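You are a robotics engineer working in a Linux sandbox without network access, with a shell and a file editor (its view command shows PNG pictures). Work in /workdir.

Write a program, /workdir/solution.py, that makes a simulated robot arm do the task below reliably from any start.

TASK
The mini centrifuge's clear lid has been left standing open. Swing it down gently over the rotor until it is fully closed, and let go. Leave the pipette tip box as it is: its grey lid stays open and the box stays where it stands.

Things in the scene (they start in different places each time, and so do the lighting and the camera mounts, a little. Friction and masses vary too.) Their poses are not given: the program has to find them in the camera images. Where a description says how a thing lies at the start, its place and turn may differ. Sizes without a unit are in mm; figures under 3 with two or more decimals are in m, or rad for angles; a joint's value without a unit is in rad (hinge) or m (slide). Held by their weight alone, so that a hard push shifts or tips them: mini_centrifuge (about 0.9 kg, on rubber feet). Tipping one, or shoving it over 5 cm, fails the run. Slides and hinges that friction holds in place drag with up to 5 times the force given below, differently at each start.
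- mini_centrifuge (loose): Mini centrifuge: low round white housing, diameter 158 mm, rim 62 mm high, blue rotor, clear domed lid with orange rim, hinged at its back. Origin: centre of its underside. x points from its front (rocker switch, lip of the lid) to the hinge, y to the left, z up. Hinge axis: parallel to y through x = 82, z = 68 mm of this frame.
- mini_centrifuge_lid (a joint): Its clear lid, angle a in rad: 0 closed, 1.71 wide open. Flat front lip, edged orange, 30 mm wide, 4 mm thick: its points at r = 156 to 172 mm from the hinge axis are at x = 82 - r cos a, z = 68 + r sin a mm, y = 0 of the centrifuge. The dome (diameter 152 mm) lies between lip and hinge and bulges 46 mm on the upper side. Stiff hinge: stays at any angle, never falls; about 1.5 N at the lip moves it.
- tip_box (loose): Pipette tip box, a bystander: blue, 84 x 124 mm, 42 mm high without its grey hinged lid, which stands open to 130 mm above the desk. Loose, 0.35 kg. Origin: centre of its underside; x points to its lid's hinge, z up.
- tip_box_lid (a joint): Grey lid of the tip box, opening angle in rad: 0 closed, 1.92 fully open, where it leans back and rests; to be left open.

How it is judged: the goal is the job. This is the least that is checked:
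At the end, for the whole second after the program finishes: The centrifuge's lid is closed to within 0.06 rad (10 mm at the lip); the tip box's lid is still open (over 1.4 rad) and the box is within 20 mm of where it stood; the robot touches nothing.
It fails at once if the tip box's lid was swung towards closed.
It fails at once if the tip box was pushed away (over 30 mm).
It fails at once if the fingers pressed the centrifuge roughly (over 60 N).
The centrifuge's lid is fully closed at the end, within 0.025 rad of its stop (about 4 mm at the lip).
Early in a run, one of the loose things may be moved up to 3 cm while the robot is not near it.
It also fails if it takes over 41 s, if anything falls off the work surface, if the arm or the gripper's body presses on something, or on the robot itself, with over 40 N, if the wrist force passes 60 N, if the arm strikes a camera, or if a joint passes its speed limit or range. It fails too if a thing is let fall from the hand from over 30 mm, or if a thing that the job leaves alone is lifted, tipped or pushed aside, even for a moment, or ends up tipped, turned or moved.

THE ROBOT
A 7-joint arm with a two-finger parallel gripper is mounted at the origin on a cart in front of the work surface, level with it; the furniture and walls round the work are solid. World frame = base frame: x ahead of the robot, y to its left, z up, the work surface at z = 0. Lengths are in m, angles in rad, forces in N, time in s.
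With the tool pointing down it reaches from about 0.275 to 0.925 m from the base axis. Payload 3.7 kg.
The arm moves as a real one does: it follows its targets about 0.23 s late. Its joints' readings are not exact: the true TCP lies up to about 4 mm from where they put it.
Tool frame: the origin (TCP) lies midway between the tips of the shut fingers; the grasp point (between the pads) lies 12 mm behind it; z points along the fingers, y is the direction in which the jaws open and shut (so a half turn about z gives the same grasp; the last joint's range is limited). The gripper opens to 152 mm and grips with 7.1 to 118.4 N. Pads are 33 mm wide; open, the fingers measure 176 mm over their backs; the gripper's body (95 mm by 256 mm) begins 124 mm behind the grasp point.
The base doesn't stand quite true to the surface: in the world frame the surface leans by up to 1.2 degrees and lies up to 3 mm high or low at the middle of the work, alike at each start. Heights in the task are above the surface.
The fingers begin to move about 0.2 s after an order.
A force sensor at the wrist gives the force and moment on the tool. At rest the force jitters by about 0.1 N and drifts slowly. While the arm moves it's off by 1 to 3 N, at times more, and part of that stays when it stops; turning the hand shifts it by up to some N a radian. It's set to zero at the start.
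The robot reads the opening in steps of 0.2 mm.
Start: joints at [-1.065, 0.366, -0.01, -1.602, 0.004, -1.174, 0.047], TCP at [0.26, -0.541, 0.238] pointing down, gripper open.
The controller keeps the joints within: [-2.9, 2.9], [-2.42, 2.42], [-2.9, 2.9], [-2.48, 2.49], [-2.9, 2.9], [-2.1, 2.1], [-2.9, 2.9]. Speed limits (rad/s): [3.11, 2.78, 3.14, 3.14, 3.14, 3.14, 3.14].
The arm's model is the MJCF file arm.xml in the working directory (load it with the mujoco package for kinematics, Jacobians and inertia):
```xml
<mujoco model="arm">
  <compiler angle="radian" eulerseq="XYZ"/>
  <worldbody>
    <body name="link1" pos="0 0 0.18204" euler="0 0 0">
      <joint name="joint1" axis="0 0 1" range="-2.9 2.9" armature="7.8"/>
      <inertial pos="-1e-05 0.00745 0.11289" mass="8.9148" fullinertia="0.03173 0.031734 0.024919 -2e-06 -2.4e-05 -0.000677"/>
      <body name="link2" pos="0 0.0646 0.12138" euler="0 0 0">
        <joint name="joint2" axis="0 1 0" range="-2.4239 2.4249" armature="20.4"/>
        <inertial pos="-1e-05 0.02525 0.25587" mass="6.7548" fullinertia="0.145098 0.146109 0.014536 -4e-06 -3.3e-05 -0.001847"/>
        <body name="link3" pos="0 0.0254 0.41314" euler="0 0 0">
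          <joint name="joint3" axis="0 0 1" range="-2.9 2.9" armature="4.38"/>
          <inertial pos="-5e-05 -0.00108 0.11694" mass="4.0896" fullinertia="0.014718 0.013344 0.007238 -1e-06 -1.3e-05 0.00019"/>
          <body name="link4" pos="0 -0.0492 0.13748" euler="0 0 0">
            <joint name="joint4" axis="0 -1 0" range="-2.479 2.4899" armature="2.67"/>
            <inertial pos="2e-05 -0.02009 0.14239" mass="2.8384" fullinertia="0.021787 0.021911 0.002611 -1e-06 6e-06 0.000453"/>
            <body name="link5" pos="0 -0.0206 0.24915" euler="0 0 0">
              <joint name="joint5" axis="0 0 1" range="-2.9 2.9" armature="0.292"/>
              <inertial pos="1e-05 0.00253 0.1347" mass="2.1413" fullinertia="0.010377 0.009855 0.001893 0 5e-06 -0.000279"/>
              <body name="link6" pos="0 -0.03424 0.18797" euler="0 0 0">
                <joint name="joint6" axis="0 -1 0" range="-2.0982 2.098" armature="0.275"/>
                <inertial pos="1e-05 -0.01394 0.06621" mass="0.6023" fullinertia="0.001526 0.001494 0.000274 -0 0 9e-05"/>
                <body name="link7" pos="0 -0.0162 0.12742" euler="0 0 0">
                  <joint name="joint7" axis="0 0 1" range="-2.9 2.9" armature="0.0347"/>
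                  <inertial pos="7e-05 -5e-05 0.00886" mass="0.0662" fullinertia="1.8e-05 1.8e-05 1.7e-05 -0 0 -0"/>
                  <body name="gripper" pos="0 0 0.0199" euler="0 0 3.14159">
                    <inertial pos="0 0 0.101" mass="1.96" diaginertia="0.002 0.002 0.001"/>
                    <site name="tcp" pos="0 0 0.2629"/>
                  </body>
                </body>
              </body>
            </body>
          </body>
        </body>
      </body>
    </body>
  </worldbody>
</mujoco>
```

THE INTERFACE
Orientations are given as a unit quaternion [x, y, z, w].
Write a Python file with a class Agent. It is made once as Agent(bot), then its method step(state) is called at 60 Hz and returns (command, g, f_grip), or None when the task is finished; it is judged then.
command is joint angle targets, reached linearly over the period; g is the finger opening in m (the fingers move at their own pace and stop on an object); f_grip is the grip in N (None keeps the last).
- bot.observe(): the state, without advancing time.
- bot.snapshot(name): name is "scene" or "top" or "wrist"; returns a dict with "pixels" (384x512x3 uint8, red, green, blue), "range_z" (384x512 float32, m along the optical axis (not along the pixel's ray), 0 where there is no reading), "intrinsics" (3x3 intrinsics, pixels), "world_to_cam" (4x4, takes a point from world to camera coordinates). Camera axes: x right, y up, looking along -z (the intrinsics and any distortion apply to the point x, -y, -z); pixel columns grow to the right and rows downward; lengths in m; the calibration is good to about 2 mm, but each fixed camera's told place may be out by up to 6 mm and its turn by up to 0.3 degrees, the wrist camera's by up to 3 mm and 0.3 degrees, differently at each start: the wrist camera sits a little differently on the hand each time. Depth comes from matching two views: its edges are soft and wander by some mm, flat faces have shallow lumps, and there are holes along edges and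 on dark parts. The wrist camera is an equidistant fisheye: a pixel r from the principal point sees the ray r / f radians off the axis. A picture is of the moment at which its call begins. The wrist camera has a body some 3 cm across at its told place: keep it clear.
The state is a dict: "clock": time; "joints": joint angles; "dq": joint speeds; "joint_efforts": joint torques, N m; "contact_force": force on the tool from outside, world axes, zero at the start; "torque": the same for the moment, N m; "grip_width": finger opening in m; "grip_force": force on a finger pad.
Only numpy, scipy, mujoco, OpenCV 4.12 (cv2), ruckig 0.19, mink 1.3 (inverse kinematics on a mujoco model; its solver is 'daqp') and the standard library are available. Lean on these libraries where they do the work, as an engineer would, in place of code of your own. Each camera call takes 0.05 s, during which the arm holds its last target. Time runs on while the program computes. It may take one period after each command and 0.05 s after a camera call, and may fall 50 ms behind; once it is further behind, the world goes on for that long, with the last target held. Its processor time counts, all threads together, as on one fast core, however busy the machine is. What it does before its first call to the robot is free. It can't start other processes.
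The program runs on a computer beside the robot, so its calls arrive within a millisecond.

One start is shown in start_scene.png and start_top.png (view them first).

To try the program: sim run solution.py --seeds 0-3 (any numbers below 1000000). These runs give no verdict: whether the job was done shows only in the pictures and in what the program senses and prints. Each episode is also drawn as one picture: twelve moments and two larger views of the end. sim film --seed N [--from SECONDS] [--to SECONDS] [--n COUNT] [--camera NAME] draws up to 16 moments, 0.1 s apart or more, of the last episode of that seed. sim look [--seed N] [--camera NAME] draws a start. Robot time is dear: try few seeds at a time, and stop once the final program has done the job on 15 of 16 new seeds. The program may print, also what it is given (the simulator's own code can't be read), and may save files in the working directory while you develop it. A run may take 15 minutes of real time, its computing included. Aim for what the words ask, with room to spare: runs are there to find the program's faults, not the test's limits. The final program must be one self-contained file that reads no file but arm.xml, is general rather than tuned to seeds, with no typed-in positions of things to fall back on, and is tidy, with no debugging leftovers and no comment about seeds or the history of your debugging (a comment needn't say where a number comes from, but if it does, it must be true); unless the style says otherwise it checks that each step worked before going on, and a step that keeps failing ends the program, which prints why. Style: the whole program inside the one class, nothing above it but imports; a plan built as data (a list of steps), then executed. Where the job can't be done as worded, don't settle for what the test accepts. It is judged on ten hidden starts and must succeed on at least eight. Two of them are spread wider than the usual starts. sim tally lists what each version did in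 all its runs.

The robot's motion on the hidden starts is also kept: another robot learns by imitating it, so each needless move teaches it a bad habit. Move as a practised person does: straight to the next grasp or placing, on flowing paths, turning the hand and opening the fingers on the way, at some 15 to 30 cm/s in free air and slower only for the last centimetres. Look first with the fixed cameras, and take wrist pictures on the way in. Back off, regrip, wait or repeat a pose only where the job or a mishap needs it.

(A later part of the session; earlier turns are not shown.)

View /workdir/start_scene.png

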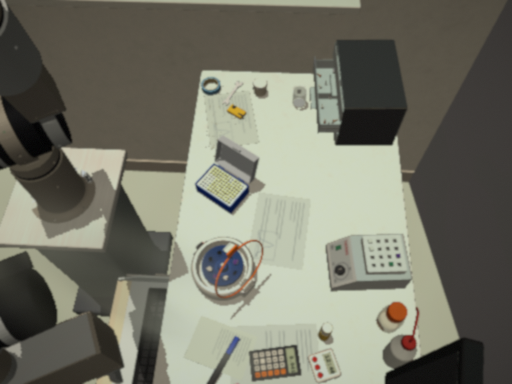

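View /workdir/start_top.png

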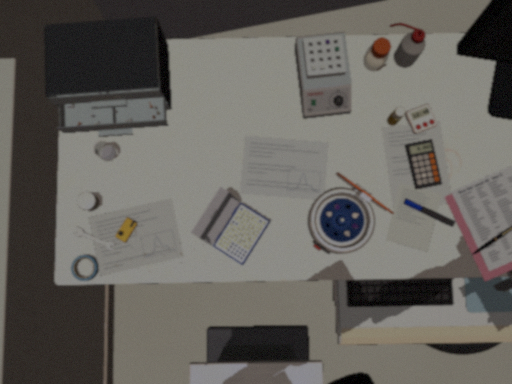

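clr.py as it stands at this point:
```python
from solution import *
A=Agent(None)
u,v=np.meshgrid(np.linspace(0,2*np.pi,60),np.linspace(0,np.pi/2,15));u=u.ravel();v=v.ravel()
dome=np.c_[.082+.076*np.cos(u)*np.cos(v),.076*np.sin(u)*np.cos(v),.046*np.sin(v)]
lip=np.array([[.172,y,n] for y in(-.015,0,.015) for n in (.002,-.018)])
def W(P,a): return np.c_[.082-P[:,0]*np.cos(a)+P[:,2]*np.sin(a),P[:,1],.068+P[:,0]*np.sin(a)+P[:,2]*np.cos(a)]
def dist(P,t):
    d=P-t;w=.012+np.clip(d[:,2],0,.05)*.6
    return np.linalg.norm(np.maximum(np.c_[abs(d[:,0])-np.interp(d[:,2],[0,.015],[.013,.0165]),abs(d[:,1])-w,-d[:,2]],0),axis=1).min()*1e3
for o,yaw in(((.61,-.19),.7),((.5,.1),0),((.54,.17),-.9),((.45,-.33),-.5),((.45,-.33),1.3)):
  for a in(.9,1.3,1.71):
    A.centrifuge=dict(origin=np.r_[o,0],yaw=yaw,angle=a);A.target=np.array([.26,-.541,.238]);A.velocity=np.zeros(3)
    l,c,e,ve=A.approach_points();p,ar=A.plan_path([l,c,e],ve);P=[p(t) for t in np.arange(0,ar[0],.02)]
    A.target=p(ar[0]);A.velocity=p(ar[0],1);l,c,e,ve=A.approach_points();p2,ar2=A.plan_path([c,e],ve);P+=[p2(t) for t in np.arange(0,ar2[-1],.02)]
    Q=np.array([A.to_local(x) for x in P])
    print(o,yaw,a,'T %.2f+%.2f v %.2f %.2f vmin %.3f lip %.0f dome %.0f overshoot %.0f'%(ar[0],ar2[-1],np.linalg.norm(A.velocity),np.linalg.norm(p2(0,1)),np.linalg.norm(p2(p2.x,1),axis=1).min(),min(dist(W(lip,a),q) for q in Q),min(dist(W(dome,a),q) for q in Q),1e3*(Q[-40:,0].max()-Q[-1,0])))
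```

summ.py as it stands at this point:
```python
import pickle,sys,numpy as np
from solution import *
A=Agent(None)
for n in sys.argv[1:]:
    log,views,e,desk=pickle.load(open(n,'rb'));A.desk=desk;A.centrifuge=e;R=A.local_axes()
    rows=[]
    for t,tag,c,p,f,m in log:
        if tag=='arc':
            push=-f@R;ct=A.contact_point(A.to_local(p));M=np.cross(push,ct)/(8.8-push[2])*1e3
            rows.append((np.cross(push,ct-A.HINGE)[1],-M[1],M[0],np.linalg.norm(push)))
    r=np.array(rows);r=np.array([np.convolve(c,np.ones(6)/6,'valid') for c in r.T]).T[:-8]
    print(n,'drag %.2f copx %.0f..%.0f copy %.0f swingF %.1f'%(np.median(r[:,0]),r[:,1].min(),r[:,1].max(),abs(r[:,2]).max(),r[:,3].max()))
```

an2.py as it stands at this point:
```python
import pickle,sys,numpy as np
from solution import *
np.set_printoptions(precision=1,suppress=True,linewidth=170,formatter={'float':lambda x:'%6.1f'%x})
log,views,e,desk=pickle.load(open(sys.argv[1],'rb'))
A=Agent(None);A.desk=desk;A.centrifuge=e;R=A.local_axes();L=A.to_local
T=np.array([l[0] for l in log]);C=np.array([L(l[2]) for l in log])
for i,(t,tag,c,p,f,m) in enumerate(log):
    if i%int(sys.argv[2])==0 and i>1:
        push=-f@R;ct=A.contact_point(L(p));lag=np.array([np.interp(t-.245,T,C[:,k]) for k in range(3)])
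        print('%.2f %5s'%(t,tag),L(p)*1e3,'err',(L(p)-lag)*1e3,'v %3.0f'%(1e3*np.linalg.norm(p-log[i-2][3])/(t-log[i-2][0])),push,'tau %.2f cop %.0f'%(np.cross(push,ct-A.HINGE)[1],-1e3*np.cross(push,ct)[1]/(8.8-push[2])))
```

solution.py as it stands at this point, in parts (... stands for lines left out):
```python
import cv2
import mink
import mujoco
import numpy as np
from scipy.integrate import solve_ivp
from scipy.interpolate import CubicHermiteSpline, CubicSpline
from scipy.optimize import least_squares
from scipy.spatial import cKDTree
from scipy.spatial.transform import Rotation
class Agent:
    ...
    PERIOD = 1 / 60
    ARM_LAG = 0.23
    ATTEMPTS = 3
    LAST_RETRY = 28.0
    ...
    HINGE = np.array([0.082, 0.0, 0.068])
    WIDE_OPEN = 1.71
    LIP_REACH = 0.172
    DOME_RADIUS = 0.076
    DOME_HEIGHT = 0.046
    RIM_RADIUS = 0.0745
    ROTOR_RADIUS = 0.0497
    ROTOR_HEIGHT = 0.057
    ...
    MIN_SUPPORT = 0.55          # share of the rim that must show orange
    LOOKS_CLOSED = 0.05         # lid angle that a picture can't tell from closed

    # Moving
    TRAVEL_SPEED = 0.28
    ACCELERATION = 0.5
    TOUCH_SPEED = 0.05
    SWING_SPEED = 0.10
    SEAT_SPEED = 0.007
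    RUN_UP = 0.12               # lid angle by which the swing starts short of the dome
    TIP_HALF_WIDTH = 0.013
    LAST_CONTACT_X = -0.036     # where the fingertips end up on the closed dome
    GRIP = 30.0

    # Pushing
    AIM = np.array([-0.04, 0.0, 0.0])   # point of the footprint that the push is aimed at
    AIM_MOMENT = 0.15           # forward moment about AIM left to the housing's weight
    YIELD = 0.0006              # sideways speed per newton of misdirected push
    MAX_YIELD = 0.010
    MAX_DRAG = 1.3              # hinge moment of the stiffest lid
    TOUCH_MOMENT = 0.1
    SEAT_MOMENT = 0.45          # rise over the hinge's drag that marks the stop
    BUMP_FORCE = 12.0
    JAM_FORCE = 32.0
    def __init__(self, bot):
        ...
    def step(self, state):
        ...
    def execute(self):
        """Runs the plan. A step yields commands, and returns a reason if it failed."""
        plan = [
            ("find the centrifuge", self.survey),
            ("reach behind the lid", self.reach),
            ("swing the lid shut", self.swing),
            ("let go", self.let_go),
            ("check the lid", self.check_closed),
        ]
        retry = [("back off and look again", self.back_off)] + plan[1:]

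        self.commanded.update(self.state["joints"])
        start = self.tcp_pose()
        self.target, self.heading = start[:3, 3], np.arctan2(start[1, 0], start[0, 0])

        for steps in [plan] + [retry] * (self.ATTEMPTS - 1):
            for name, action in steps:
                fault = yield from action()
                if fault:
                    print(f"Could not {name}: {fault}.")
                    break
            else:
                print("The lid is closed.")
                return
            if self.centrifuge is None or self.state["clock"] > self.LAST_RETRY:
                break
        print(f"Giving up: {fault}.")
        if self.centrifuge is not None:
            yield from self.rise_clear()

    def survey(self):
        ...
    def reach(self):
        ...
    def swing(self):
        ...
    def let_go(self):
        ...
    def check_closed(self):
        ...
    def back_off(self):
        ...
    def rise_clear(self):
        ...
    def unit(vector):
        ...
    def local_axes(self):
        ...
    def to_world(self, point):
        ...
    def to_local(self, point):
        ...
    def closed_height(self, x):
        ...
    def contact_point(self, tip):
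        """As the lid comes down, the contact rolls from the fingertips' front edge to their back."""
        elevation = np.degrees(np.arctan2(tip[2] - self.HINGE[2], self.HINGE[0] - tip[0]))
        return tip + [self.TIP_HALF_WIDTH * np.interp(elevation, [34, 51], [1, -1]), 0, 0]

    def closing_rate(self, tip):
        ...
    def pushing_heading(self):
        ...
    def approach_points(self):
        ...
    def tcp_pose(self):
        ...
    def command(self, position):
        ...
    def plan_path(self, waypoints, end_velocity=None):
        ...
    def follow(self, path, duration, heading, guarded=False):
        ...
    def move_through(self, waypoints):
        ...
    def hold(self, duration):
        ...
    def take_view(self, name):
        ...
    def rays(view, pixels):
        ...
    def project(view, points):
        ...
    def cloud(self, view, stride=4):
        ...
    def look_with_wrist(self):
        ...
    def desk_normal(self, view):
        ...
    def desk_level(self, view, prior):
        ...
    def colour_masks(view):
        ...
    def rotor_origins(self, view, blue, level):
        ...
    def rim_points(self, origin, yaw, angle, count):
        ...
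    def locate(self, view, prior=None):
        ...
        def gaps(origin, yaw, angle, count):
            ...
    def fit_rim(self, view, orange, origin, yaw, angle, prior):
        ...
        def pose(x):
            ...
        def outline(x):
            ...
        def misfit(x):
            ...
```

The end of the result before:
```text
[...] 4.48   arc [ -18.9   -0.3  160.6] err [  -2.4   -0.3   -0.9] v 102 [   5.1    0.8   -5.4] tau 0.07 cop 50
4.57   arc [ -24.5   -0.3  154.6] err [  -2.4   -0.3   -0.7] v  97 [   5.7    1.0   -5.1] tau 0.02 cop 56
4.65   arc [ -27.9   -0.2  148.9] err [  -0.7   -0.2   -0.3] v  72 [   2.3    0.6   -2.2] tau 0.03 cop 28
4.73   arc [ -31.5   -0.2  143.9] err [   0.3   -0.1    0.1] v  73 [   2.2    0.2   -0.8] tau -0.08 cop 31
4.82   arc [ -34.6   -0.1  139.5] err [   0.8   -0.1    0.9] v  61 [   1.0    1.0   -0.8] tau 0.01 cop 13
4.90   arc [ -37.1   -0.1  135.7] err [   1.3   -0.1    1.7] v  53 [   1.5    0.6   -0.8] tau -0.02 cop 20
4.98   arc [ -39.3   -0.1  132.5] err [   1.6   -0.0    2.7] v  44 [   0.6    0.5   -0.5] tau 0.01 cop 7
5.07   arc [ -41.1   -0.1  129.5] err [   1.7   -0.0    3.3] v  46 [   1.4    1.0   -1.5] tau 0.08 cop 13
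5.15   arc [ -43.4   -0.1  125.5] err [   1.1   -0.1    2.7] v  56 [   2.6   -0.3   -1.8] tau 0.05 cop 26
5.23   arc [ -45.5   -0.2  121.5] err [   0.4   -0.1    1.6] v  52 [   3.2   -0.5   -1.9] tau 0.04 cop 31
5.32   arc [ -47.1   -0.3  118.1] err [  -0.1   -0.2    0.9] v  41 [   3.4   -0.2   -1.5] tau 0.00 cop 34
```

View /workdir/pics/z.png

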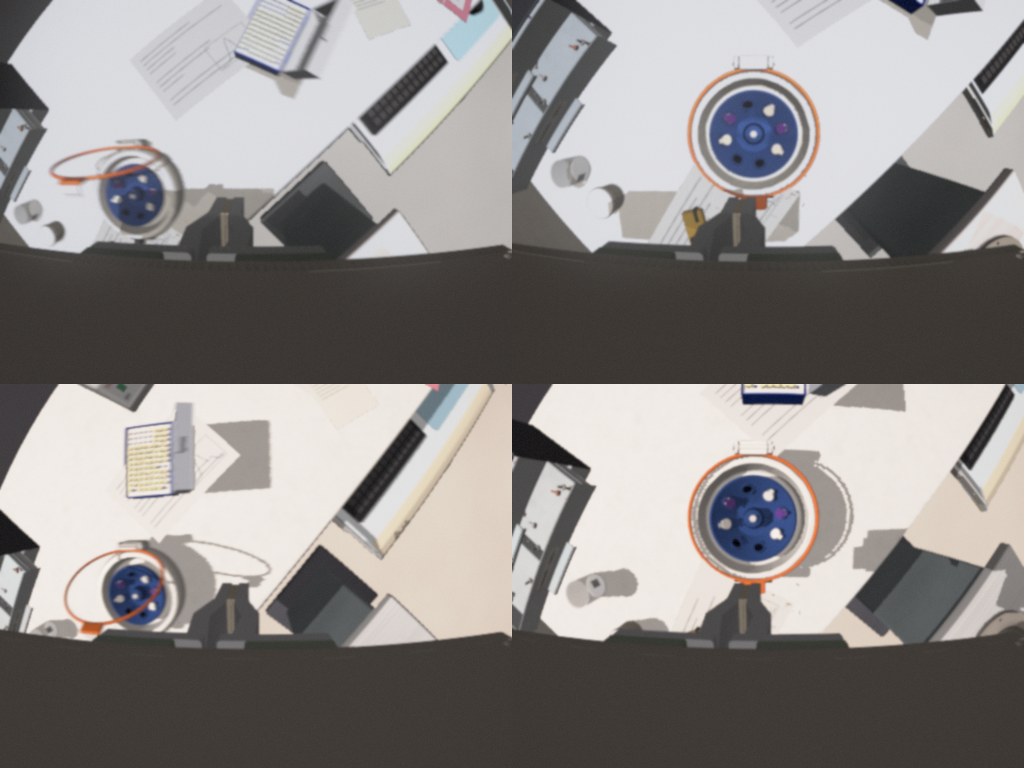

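```bash
cd /workdir; python - <<'E'
s=open('solution.py').read()
a="        return tip + [self.TIP_HALF_WIDTH * np.interp(elevation, [34, 51], [1, -1]), 0, 0]\n"
assert a in s
s=s.replace(a,"""        side = np.interp(elevation, [34, 50, 75, 85], [1, -0.5, -0.5, -1])
        return tip + [self.TIP_HALF_WIDTH * side, 0, 0]
""")
open('solution.py','w').write(s)
E
python clr.py | head -9; cat solution.py dev_tail.py > dev.py; (sim run dev.py --seeds 3; sim run dev.py --seeds 12;sim run dev.py --seeds 15) | tee out.txt | grep -v -e drawn -e t=0.00; python summ.py $(grep -o 'data/r_.*pkl' out.txt)
```

```text
(0.61, -0.19) 0.7 0.9 T 1.86+0.90 v 0.28 0.28 vmin 0.050 lip 54 dome 9 overshoot 7
(0.61, -0.19) 0.7 1.3 T 2.06+0.98 v 0.28 0.28 vmin 0.050 lip 43 dome 9 overshoot 8
(0.61, -0.19) 0.7 1.71 T 2.26+1.12 v 0.28 0.28 vmin 0.050 lip 32 dome 9 overshoot 11
(0.5, 0.1) 0 0.9 T 2.38+0.85 v 0.28 0.28 vmin 0.050 lip 55 dome 9 overshoot 11
(0.5, 0.1) 0 1.3 T 2.48+0.95 v 0.28 0.28 vmin 0.050 lip 46 dome 8 overshoot 12
(0.5, 0.1) 0 1.71 T 2.54+1.24 v 0.28 0.28 vmin 0.050 lip 31 dome 8 overshoot 14
(0.54, 0.17) -0.9 0.9 T 2.60+0.80 v 0.28 0.28 vmin 0.050 lip 54 dome 9 overshoot 14
(0.54, 0.17) -0.9 1.3 T 2.74+0.96 v 0.28 0.28 vmin 0.050 lip 45 dome 8 overshoot 12
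(0.54, 0.17) -0.9 1.71 T 2.84+1.27 v 0.28 0.28 vmin 0.050 lip 32 dome 8 overshoot 13
seed 3: ran (9.13 s)
  peaks (forces smoothed over 0.04 s; joint_speed as a share of its limit): {'wrist_N': 17.34, 'joint_speed': 0.2}
  printed:
    t=1.87 [ 4.795e+02 -1.646e+02 -3.000e-01] yaw 0.199 a 1.432 sup 1.00 cpu 0.024 grip 0.000
    seat [-5.030e+01  1.000e-01  1.055e+02] h -2.6 [ 0.   0.1 10.6] bias [ 0.1  0.1 -0.5]
    t=7.78 [ 4.776e+02 -1.645e+02 -4.000e-01] yaw 0.199 a -0.014 sup 1.00 cpu 0.024 grip 0.000
    The lid is closed.
    data/r_477_167.pkl
1 run
seed 12: ran (9.03 s)
  peaks (forces smoothed over 0.04 s; joint_speed as a share of its limit): {'wrist_N': 13.29, 'joint_speed': 0.16}
  printed:
    t=1.43 [ 461.3 -208.6    1.4] yaw -0.459 a 1.417 sup 1.00 cpu 0.020 grip 0.000
    seat [-51.   -0.5 103. ] h -4.8 [-2.4 -0.2  7.3] bias [ 0.5 -0.3 -0.1]
    t=7.68 [ 460.3 -207.7    0.9] yaw -0.464 a -0.027 sup 0.99 cpu 0.024 grip 0.000
    The lid is closed.
    data/r_455_200.pkl
1 run
seed 15: ran (10.25 s)
  peaks (forces smoothed over 0.04 s; joint_speed as a share of its limit): {'wrist_N': 15.42, 'joint_speed': 0.26}
  printed:
    t=2.73 [522.  161.    4.2] yaw -0.766 a 1.394 sup 0.88 cpu 0.024 grip 0.000
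    seat [-48.8   1.6 104.6] h -4.0 [ 1.  -1.6 10.1] bias [-0.6  0.4  0.1]
    t=8.90 [516.4 159.2   2.7] yaw -0.758 a 0.006 sup 0.93 cpu 0.020 grip 0.000
    The lid is closed.
    data/r_510_161.pkl
1 run
data/r_477_167.pkl drag 0.53 copx -54..28 copy 45 swingF 6.8
data/r_455_200.pkl drag 0.04 copx -9..35 copy 18 swingF 3.6
data/r_510_161.pkl drag 0.57 copx -74..7 copy 41 swingF 7.6
```

```bash
cd /workdir; sed -i 's/RUN_UP = 0.12 /RUN_UP = 0.15 /; s/print("The lid is closed.")/print(f"The lid met its stop and is seen at {self.centrifuge['"'angle'"']:.3f} rad.")/' solution.py; grep -n -e 'RUN_UP =' -e 'met its' solution.py; python clr.py | head -3; sim run solution.py --seeds 100-115 | tee final.txt; sim tally
```

```text
48:    RUN_UP = 0.15               # lid angle by which the swing starts short of the dome
116:                print(f"The lid met its stop and is seen at {self.centrifuge['angle']:.3f} rad.")
(0.61, -0.19) 0.7 0.9 T 1.87+0.91 v 0.28 0.28 vmin 0.050 lip 59 dome 11 overshoot 7
(0.61, -0.19) 0.7 1.3 T 2.07+0.98 v 0.28 0.28 vmin 0.050 lip 43 dome 11 overshoot 8
(0.61, -0.19) 0.7 1.71 T 2.27+1.13 v 0.28 0.28 vmin 0.050 lip 36 dome 11 overshoot 11
seed 100: ran (9.85 s)
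  peaks (forces smoothed over 0.04 s; joint_speed as a share of its limit): {'wrist_N': 12.85, 'joint_speed': 0.23}
  printed:
    The lid met its stop and is seen at 0.009 rad.
seed 101: ran (8.22 s)
  peaks (forces smoothed over 0.04 s; joint_speed as a share of its limit): {'wrist_N': 17.68, 'joint_speed': 0.24}
  printed:
    The lid met its stop and is seen at -0.018 rad.
seed 102: ran (8.05 s)
  peaks (forces smoothed over 0.04 s; joint_speed as a share of its limit): {'wrist_N': 16.87, 'joint_speed': 0.21}
  printed:
    The lid met its stop and is seen at -0.009 rad.
seed 103: ran (8.2 s)
  peaks (forces smoothed over 0.04 s; joint_speed as a share of its limit): {'wrist_N': 11.96, 'joint_speed': 0.16}
  printed:
    The lid met its stop and is seen at -0.019 rad.
seed 104: ran (8.93 s)
  peaks (forces smoothed over 0.04 s; joint_speed as a share of its limit): {'wrist_N': 13.28, 'joint_speed': 0.23}
  printed:
    The lid met its stop and is seen at -0.017 rad.
seed 105: ran (9.63 s)
  peaks (forces smoothed over 0.04 s; joint_speed as a share of its limit): {'wrist_N': 16.11, 'joint_speed': 0.21}
  printed:
    The lid met its stop and is seen at -0.031 rad.
seed 106: ran (8.58 s)
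  peaks (forces smoothed over 0.04 s; joint_speed as a share of its limit): {'wrist_N': 16.28, 'joint_speed': 0.16}
  printed:
    The lid met its stop and is seen at -0.014 rad.
seed 107: ran (9.22 s)
  peaks (forces smoothed over 0.04 s; joint_speed as a share of its limit): {'wrist_N': 13.53, 'joint_speed': 0.2}
  printed:
    The lid met its stop and is seen at 0.003 rad.
seed 108: ran (9.6 s)
  peaks (forces smoothed over 0.04 s; joint_speed as a share of its limit): {'wrist_N': 14.73, 'joint_speed': 0.17}
  printed:
    The lid met its stop and is seen at -0.038 rad.
seed 109: ran (7.83 s)
  peaks (forces smoothed over 0.04 s; joint_speed as a share of its limit): {'wrist_N': 14.78, 'joint_speed': 0.15}
  printed:
    The lid met its stop and is seen at -0.017 rad.
seed 110: ran (8.55 s)
  peaks (forces smoothed over 0.04 s; joint_speed as a share of its limit): {'wrist_N': 16.56, 'joint_speed': 0.16}
  printed:
    The lid met its stop and is seen at 0.009 rad.
seed 111: ran (9.43 s)
  peaks (forces smoothed over 0.04 s; joint_speed as a share of its limit): {'wrist_N': 13.19, 'joint_speed': 0.17}
  printed:
    The lid met its stop and is seen at -0.021 rad.
seed 112: ran (9.25 s)
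  peaks (forces smoothed over 0.04 s; joint_speed as a share of its limit): {'wrist_N': 13.29, 'joint_speed': 0.21}
  printed:
    The lid met its stop and is seen at -0.007 rad.
seed 113: ran (8.48 s)
  peaks (forces smoothed over 0.04 s; joint_speed as a share of its limit): {'wrist_N': 25.2, 'joint_speed': 0.18}
  printed:
    The lid met its stop and is seen at 0.019 rad.
seed 114: ran (8.52 s)
  peaks (forces smoothed over 0.04 s; joint_speed as a share of its limit): {'wrist_N': 14.77, 'joint_speed': 0.17}
  printed:
    The lid met its stop and is seen at -0.024 rad.
seed 115: ran (7.15 s)
  peaks (forces smoothed over 0.04 s; joint_speed as a share of its limit): {'wrist_N': 26.28, 'joint_speed': 0.19}
  printed:
    The lid met its stop and is seen at 0.004 rad.
seed 100 drawn, picture: /workdir/pics/film_41_100.png
seed 101 drawn, picture: /workdir/pics/film_41_101.png
seed 102 drawn, picture: /workdir/pics/film_41_102.png
seed 103 drawn, picture: /workdir/pics/film_41_103.png
seed 104 drawn, picture: /workdir/pics/film_41_104.png
seed 105 drawn, picture: /workdir/pics/film_41_105.png
seed 106 drawn, picture: /workdir/pics/film_41_106.png
seed 107 drawn, picture: /workdir/pics/film_41_107.png
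seed 108 drawn, picture: /workdir/pics/film_41_108.png
seed 109 drawn, picture: /workdir/pics/film_41_109.png
seed 110 drawn, picture: /workdir/pics/film_41_110.png
seed 111 drawn, picture: /workdir/pics/film_41_111.png
seed 112 drawn, picture: /workdir/pics/film_41_112.png
seed 113 drawn, picture: /workdir/pics/film_41_113.png
seed 114 drawn, picture: /workdir/pics/film_41_114.png
seed 115 drawn, picture: /workdir/pics/film_41_115.png
16 run
version 1, grab.py: 8 runs, on seeds 0-7; peak wrist force 0 N, highest fall 0 mm, largest shift of a thing to be left alone 0 mm
version 2, exp.py: 1 runs, on seeds 3; peak wrist force 27 N, highest fall 0 mm, largest shift of a thing to be left alone 0 mm
version 3, dev.py: 3 runs, on seeds 1-3; peak wrist force 23 N, highest fall 0 mm, largest shift of a thing to be left alone 0 mm
version 4, fault.py: 2 runs, on seeds 4-5; peak wrist force 23 N, highest fall 0 mm, largest shift of a thing to be left alone 0 mm
version 5, dev.py: 8 runs, on seeds 10-17; peak wrist force 16 N, highest fall 0 mm, largest shift of a thing to be left alone 0 mm
version 6, dev.py: 3 runs, on seeds 3,12,15; peak wrist force 17 N, highest fall 0 mm, largest shift of a thing to be left alone 0 mm
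version 7, solution.py as it stands: 16 runs, on seeds 100-115; peak wrist force 26 N, highest fall 0 mm, largest shift of a thing to be left alone 0 mm
```

```bash
cd /workdir; cat solution.py dev_tail.py > dev.py; for s in 113 115; do sim run dev.py --seeds $s > out.txt; grep -v drawn out.txt; python an2.py $(grep -o 'data/r_.*pkl' out.txt) 5 | grep -v reach | head -n -6; done
```

```bash
cd /workdir; python - <<'E'
import cv2,numpy as np
I=[cv2.resize(cv2.imread(f'pics/film_41_{s}.png')[675:955,:600],(450,210),interpolation=cv2.INTER_AREA) for s in range(100,116)]
cv2.imwrite('pics/z.png',np.vstack([np.hstack(I[i:i+4]) for i in range(0,16,4)]))
E
```

View /workdir/pics/z.png

```text
seed 113: ran (8.48 s)
  peaks (forces smoothed over 0.04 s; joint_speed as a share of its limit): {'wrist_N': 25.2, 'joint_speed': 0.18}
  printed:
    t=0.00 [599.8 146.5   3.9] yaw 0.047 a 1.038 sup 1.00 cpu 0.024 grip 0.152
    t=0.00 [589.5 145.6   2.7] yaw 0.070 a 1.028 sup 1.00 cpu 0.020 grip 0.152
    t=2.85 [601.9 143.2  -1.1] yaw 0.044 a 1.028 sup 1.00 cpu 0.024 grip 0.000
    seat [-47.7  -0.5 112.3] h 3.4 [-2.   0.4 12.6] bias [-0.5  0.3  0.2]
    t=7.13 [6.011e+02 1.420e+02 1.000e-01] yaw 0.048 a 0.019 sup 0.93 cpu 0.028 grip 0.000
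    The lid met its stop and is seen at 0.019 rad.
    data/r_599_146.pkl
1 run
3.82   arc [  76.6   -2.0  218.8] err [   0.8    1.6    3.6] v 109 [  -0.2   -0.4    0.4] tau 0.02 cop -7
3.90   arc [  72.2   -0.3  211.9] err [  -0.3    0.8    2.8] v 101 [   1.1   -0.9    0.7] tau -0.17 cop 24
3.98   arc [  67.1   -0.2  205.5] err [  -0.4   -0.1   -0.5] v  98 [   0.3   -1.2    0.4] tau -0.05 cop 4
4.07   arc [  62.0   -0.4  200.8] err [  -1.2   -0.4   -4.2] v  75 [   0.6   -0.0    1.2] tau -0.12 cop 8
4.15   arc [  57.5   -0.3  199.6] err [  -1.2   -0.3   -4.4] v  49 [  -0.1    0.6    0.6] tau -0.01 cop -5
4.23   arc [  53.1   -0.6  200.0] err [  -0.5   -0.6   -2.7] v  55 [  -1.1    0.1   -1.2] tau 0.19 cop -18
4.32   arc [  48.0   -0.6  199.9] err [  -0.4   -0.6   -1.3] v  65 [  -0.7    0.7   -0.1] tau 0.09 cop -15
4.40   arc [  42.3   -0.5  198.7] err [  -0.5   -0.5   -0.6] v  72 [  -0.5   -0.3   -0.6] tau 0.09 cop -8
4.48   arc [  36.2   -0.5  196.6] err [  -0.6   -0.5   -0.5] v  78 [   0.1    0.8   -0.7] tau 0.03 cop 3
4.57   arc [  29.9   -0.4  193.8] err [  -0.6   -0.4   -0.6] v  84 [   0.1    1.1   -0.8] tau 0.04 cop 4
4.65   arc [  23.4   -0.4  190.5] err [  -0.7   -0.3   -0.7] v  89 [   0.4   -0.1   -0.7] tau -0.00 cop 9
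4.73   arc [  16.7   -0.4  186.6] err [  -0.7   -0.3   -0.9] v  94 [  -0.8   -0.3   -0.7] tau 0.15 cop -16
4.82   arc [  10.1   -0.3  182.3] err [  -0.6   -0.3   -1.0] v  97 [  -1.2    0.1   -0.6] tau 0.18 cop -22
4.90   arc [   3.5   -0.3  177.4] err [  -0.4   -0.3   -0.9] v  99 [   0.2   -0.4    0.1] tau -0.02 cop 3
4.98   arc [  -2.9   -0.3  172.2] err [  -0.3   -0.3   -0.9] v 100 [  -1.2    1.1   -0.4] tau 0.16 cop -23
5.07   arc [  -9.0   -0.4  166.6] err [  -0.3   -0.3   -0.9] v 100 [  -0.3   -0.3   -0.8] tau 0.10 cop -6
5.15   arc [ -14.9   -0.4  160.7] err [  -0.3   -0.3   -0.9] v 100 [  -0.2    0.0   -1.1] tau 0.12 cop -4
5.23   arc [ -20.5   -0.4  154.8] err [  -0.1   -0.3   -0.8] v  96 [  -0.4   -0.1   -1.2] tau 0.16 cop -9
5.32   arc [ -25.5   -0.5  149.0] err [   0.1   -0.4   -0.5] v  89 [   0.2   -0.5   -1.3] tau 0.11 cop 1
5.40   arc [ -29.8   -0.5  143.7] err [   0.3   -0.4   -0.3] v  80 [   0.3    0.7   -0.3] tau 0.01 cop 4
5.48   arc [ -33.3   -0.5  138.9] err [   0.4   -0.4   -0.1] v  68 [   0.0    0.2   -0.8] tau 0.08 cop -1
5.57   arc [ -36.3   -0.5  134.7] err [   0.5   -0.4    0.4] v  57 [   0.4   -0.3   -0.2] tau -0.01 cop 6
5.65   arc [ -38.6   -0.5  131.3] err [   0.7   -0.4    1.0] v  46 [   0.0   -0.1   -0.3] tau 0.03 cop -0
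5.73   arc [ -40.4   -0.4  128.5] err [   0.8   -0.4    1.7] v  38 [   0.7   -0.0    0.5] tau -0.09 cop 12
5.82   arc [ -41.8   -0.4  126.1] err [   1.1   -0.3    2.5] v  31 [  -0.1    0.4   -0.6] tau 0.08 cop -4
5.90   arc [ -42.9   -0.3  124.1] err [   1.3   -0.3    3.2] v  26 [   0.2    0.1   -0.9] tau 0.09 cop -0
5.98   arc [ -43.8   -0.3  122.2] err [   1.5   -0.2    3.8] v  26 [  -0.5    0.7   -1.8] tau 0.23 cop -11
6.07   arc [ -45.0   -0.3  119.4] err [   1.2   -0.3    3.2] v  40 [   0.3    0.4   -0.9] tau 0.09 cop 0
6.15   arc [ -46.3   -0.4  116.3] err [   0.7   -0.4    2.0] v  40 [   0.4   -0.2   -1.3] tau 0.13 cop 0
6.23   arc [ -47.4   -0.5  113.7] err [   0.3   -0.4    1.1] v  31 [   1.0   -0.6   -1.6] tau 0.14 cop 6
6.32    up [ -47.7   -0.5  112.1] err [   0.7   -0.4    1.0] v  12 [   2.7   -0.2  -16.2] tau 1.77 cop -11
6.40    up [ -47.7   -0.4  111.9] err [   1.1   -0.3    1.8] v   2 [   3.6    0.8  -23.3] tau 2.56 cop -13
6.48    up [ -47.7   -0.4  111.8] err [   1.4   -0.3    2.4] v   0 [   3.4    0.9  -25.3] tau 2.81 cop -15
6.57    up [ -47.7   -0.4  111.8] err [   1.6   -0.3    2.3] v   0 [   3.3    1.1  -25.2] tau 2.79 cop -15
seed 115: ran (7.15 s)
  peaks (forces smoothed over 0.04 s; joint_speed as a share of its limit): {'wrist_N': 26.28, 'joint_speed': 0.19}
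  printed:
    t=0.00 [ 454.1 -230.8   -1. ] yaw -0.161 a 1.146 sup 1.00 cpu 0.024 grip 0.152
    t=0.00 [ 459.  -235.6   -3.9] yaw -0.149 a 1.143 sup 1.00 cpu 0.024 grip 0.152
    t=1.43 [ 463.8 -232.1   -7.4] yaw -0.156 a 1.134 sup 1.00 cpu 0.024 grip 0.000
    seat [-47.   -0.3 113.5] h 4.3 [ 0.6  1.  10.8] bias [ 0.9 -0.2  0.3]
    t=5.80 [ 462.7 -233.    -6.8] yaw -0.168 a 0.004 sup 0.94 cpu 0.024 grip 0.000
    The lid met its stop and is seen at 0.004 rad.
    data/r_454_230.pkl
1 run
2.40   arc [  91.0   -5.4  222.0] err [  -0.5   -0.3    1.9] v 136 [   0.6   -1.1    1.8] tau -0.10 cop -0
2.48   arc [  87.7   -1.7  214.7] err [  -1.1    0.1    2.0] v  95 [   0.2    0.9   -0.5] tau -0.02 cop 8
2.57   arc [  83.4   -0.2  208.8] err [  -1.1    0.1   -0.0] v  88 [  -0.2    0.0   -0.1] tau 0.03 cop -4
2.65   arc [  78.7    0.7  204.4] err [  -1.0    0.7   -3.4] v  72 [  -0.0   -0.4    1.4] tau -0.02 cop -13
2.73   arc [  74.1    0.9  203.1] err [  -1.1    0.9   -4.1] v  52 [  -1.6    1.1    1.2] tau 0.19 cop -51
2.82   arc [  70.2    1.3  203.7] err [  -0.1    1.3   -2.7] v  51 [  -1.4    1.0    0.7] tau 0.18 cop -41
2.90   arc [  65.3    2.2  204.0] err [   0.3    2.2   -1.4] v  62 [  -1.5    1.2    0.3] tau 0.20 cop -37
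2.98   arc [  59.9    3.0  203.4] err [   0.4    3.0   -0.7] v  69 [  -1.5    0.2    0.0] tau 0.21 cop -36
3.07   arc [  53.6    2.9  202.0] err [   0.2    2.9   -0.5] v  80 [  -1.3   -0.6    0.2] tau 0.17 cop -33
3.15   arc [  46.9    2.2  200.0] err [  -0.3    2.3   -0.5] v  87 [  -0.9   -1.3   -0.6] tau 0.14 cop -17
3.23   arc [  39.9    1.4  197.5] err [  -0.6    1.6   -0.7] v  89 [  -1.9   -1.4   -1.5] tau 0.32 cop -32
3.32   arc [  32.8    0.8  194.6] err [  -0.8    0.9   -0.8] v  93 [  -0.6   -2.8   -1.5] tau 0.16 cop -7
3.40   arc [  25.7    0.3  191.2] err [  -0.8    0.4   -0.9] v  96 [  -1.0   -1.4   -1.0] tau 0.18 cop -17
3.48   arc [  18.6   -0.0  187.3] err [  -0.6    0.0   -0.9] v  98 [  -0.5   -0.4   -0.5] tau 0.09 cop -9
3.57   arc [  11.6   -0.1  182.9] err [  -0.5   -0.2   -0.9] v  98 [  -0.3   -0.1   -0.9] tau 0.10 cop -5
3.65   arc [   4.9   -0.2  178.0] err [  -0.4   -0.3   -0.9] v 100 [  -0.9    0.9   -0.2] tau 0.12 cop -18
3.73   arc [  -1.6   -0.2  172.8] err [  -0.4   -0.3   -1.0] v 100 [  -0.8    0.7   -1.4] tau 0.21 cop -14
3.82   arc [  -7.8   -0.1  167.2] err [  -0.4   -0.3   -1.0] v 100 [  -1.2    0.8   -0.3] tau 0.15 cop -23
3.90   arc [ -13.8   -0.1  161.4] err [  -0.4   -0.3   -1.0] v 100 [  -1.1   -0.3   -0.9] tau 0.19 cop -20
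3.98   arc [ -19.4   -0.1  155.5] err [  -0.3   -0.2   -0.9] v  96 [  -0.0    0.2   -1.6] tau 0.15 cop -3
4.07   arc [ -24.5   -0.1  149.8] err [  -0.0   -0.2   -0.5] v  88 [  -0.3    0.0   -0.4] tau 0.06 cop -5
4.15   arc [ -28.7   -0.1  144.7] err [   0.3   -0.2    0.1] v  75 [   0.7    0.5   -0.3] tau -0.02 cop 10
4.23   arc [ -32.2   -0.2  140.4] err [   0.6   -0.3    0.9] v  63 [  -0.4    0.3   -0.1] tau 0.04 cop -7
4.32   arc [ -35.0   -0.3  136.7] err [   0.9   -0.3    1.8] v  53 [  -0.9   -0.2   -0.9] tau 0.15 cop -14
4.40   arc [ -37.2   -0.4  133.6] err [   1.2   -0.4    2.8] v  43 [  -0.1   -0.3   -0.9] tau 0.10 cop -3
4.48   arc [ -39.1   -0.4  130.5] err [   1.5   -0.5    3.4] v  48 [   0.2   -0.3   -2.2] tau 0.23 cop -3
4.57   arc [ -41.3   -0.4  126.5] err [   1.1   -0.4    2.7] v  57 [   0.3    0.3   -2.0] tau 0.20 cop -1
4.65   arc [ -43.3   -0.3  122.4] err [   0.6   -0.3    1.7] v  52 [  -0.1    0.1   -1.0] tau 0.12 cop -4
4.73   arc [ -44.8   -0.2  119.0] err [   0.3   -0.3    0.9] v  42 [   0.4    0.5   -0.8] tau 0.07 cop 3
4.82   arc [ -45.9   -0.2  116.4] err [   0.2   -0.3    0.6] v  31 [  -0.2    0.6   -0.7] tau 0.09 cop -4
4.90   arc [ -46.8   -0.2  114.5] err [   0.2   -0.3    0.4] v  23 [  -0.4    0.3   -1.1] tau 0.15 cop -8
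4.98    up [ -46.9   -0.3  113.3] err [   0.6   -0.4    0.6] v  10 [   0.5   -1.6  -14.2] tau 1.62 cop -19
5.07    up [ -46.9   -0.4  113.0] err [   1.0   -0.5    1.3] v   3 [   1.8   -2.4  -24.1] tau 2.72 cop -19
5.15    up [ -46.9   -0.4  112.9] err [   1.3   -0.4    1.9] v   1 [   1.7   -2.7  -25.8] tau 2.92 cop -20
5.23    up [ -47.0   -0.4  112.9] err [   1.5   -0.5    1.9] v   1 [   1.5   -2.8  -25.9] tau 2.94 cop -20
```

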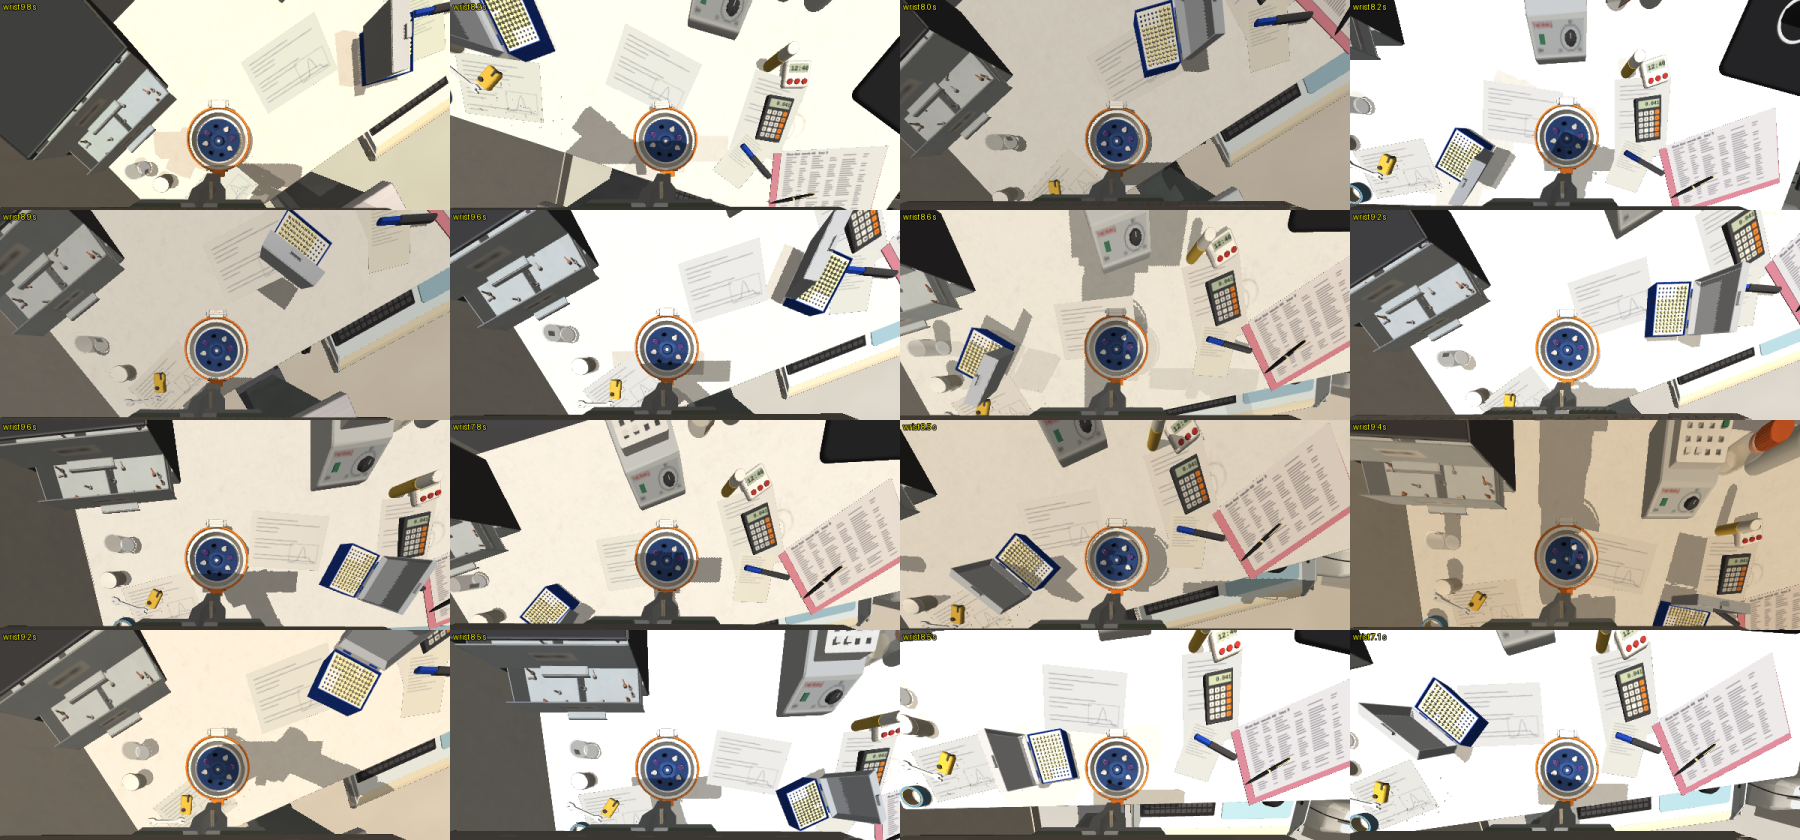

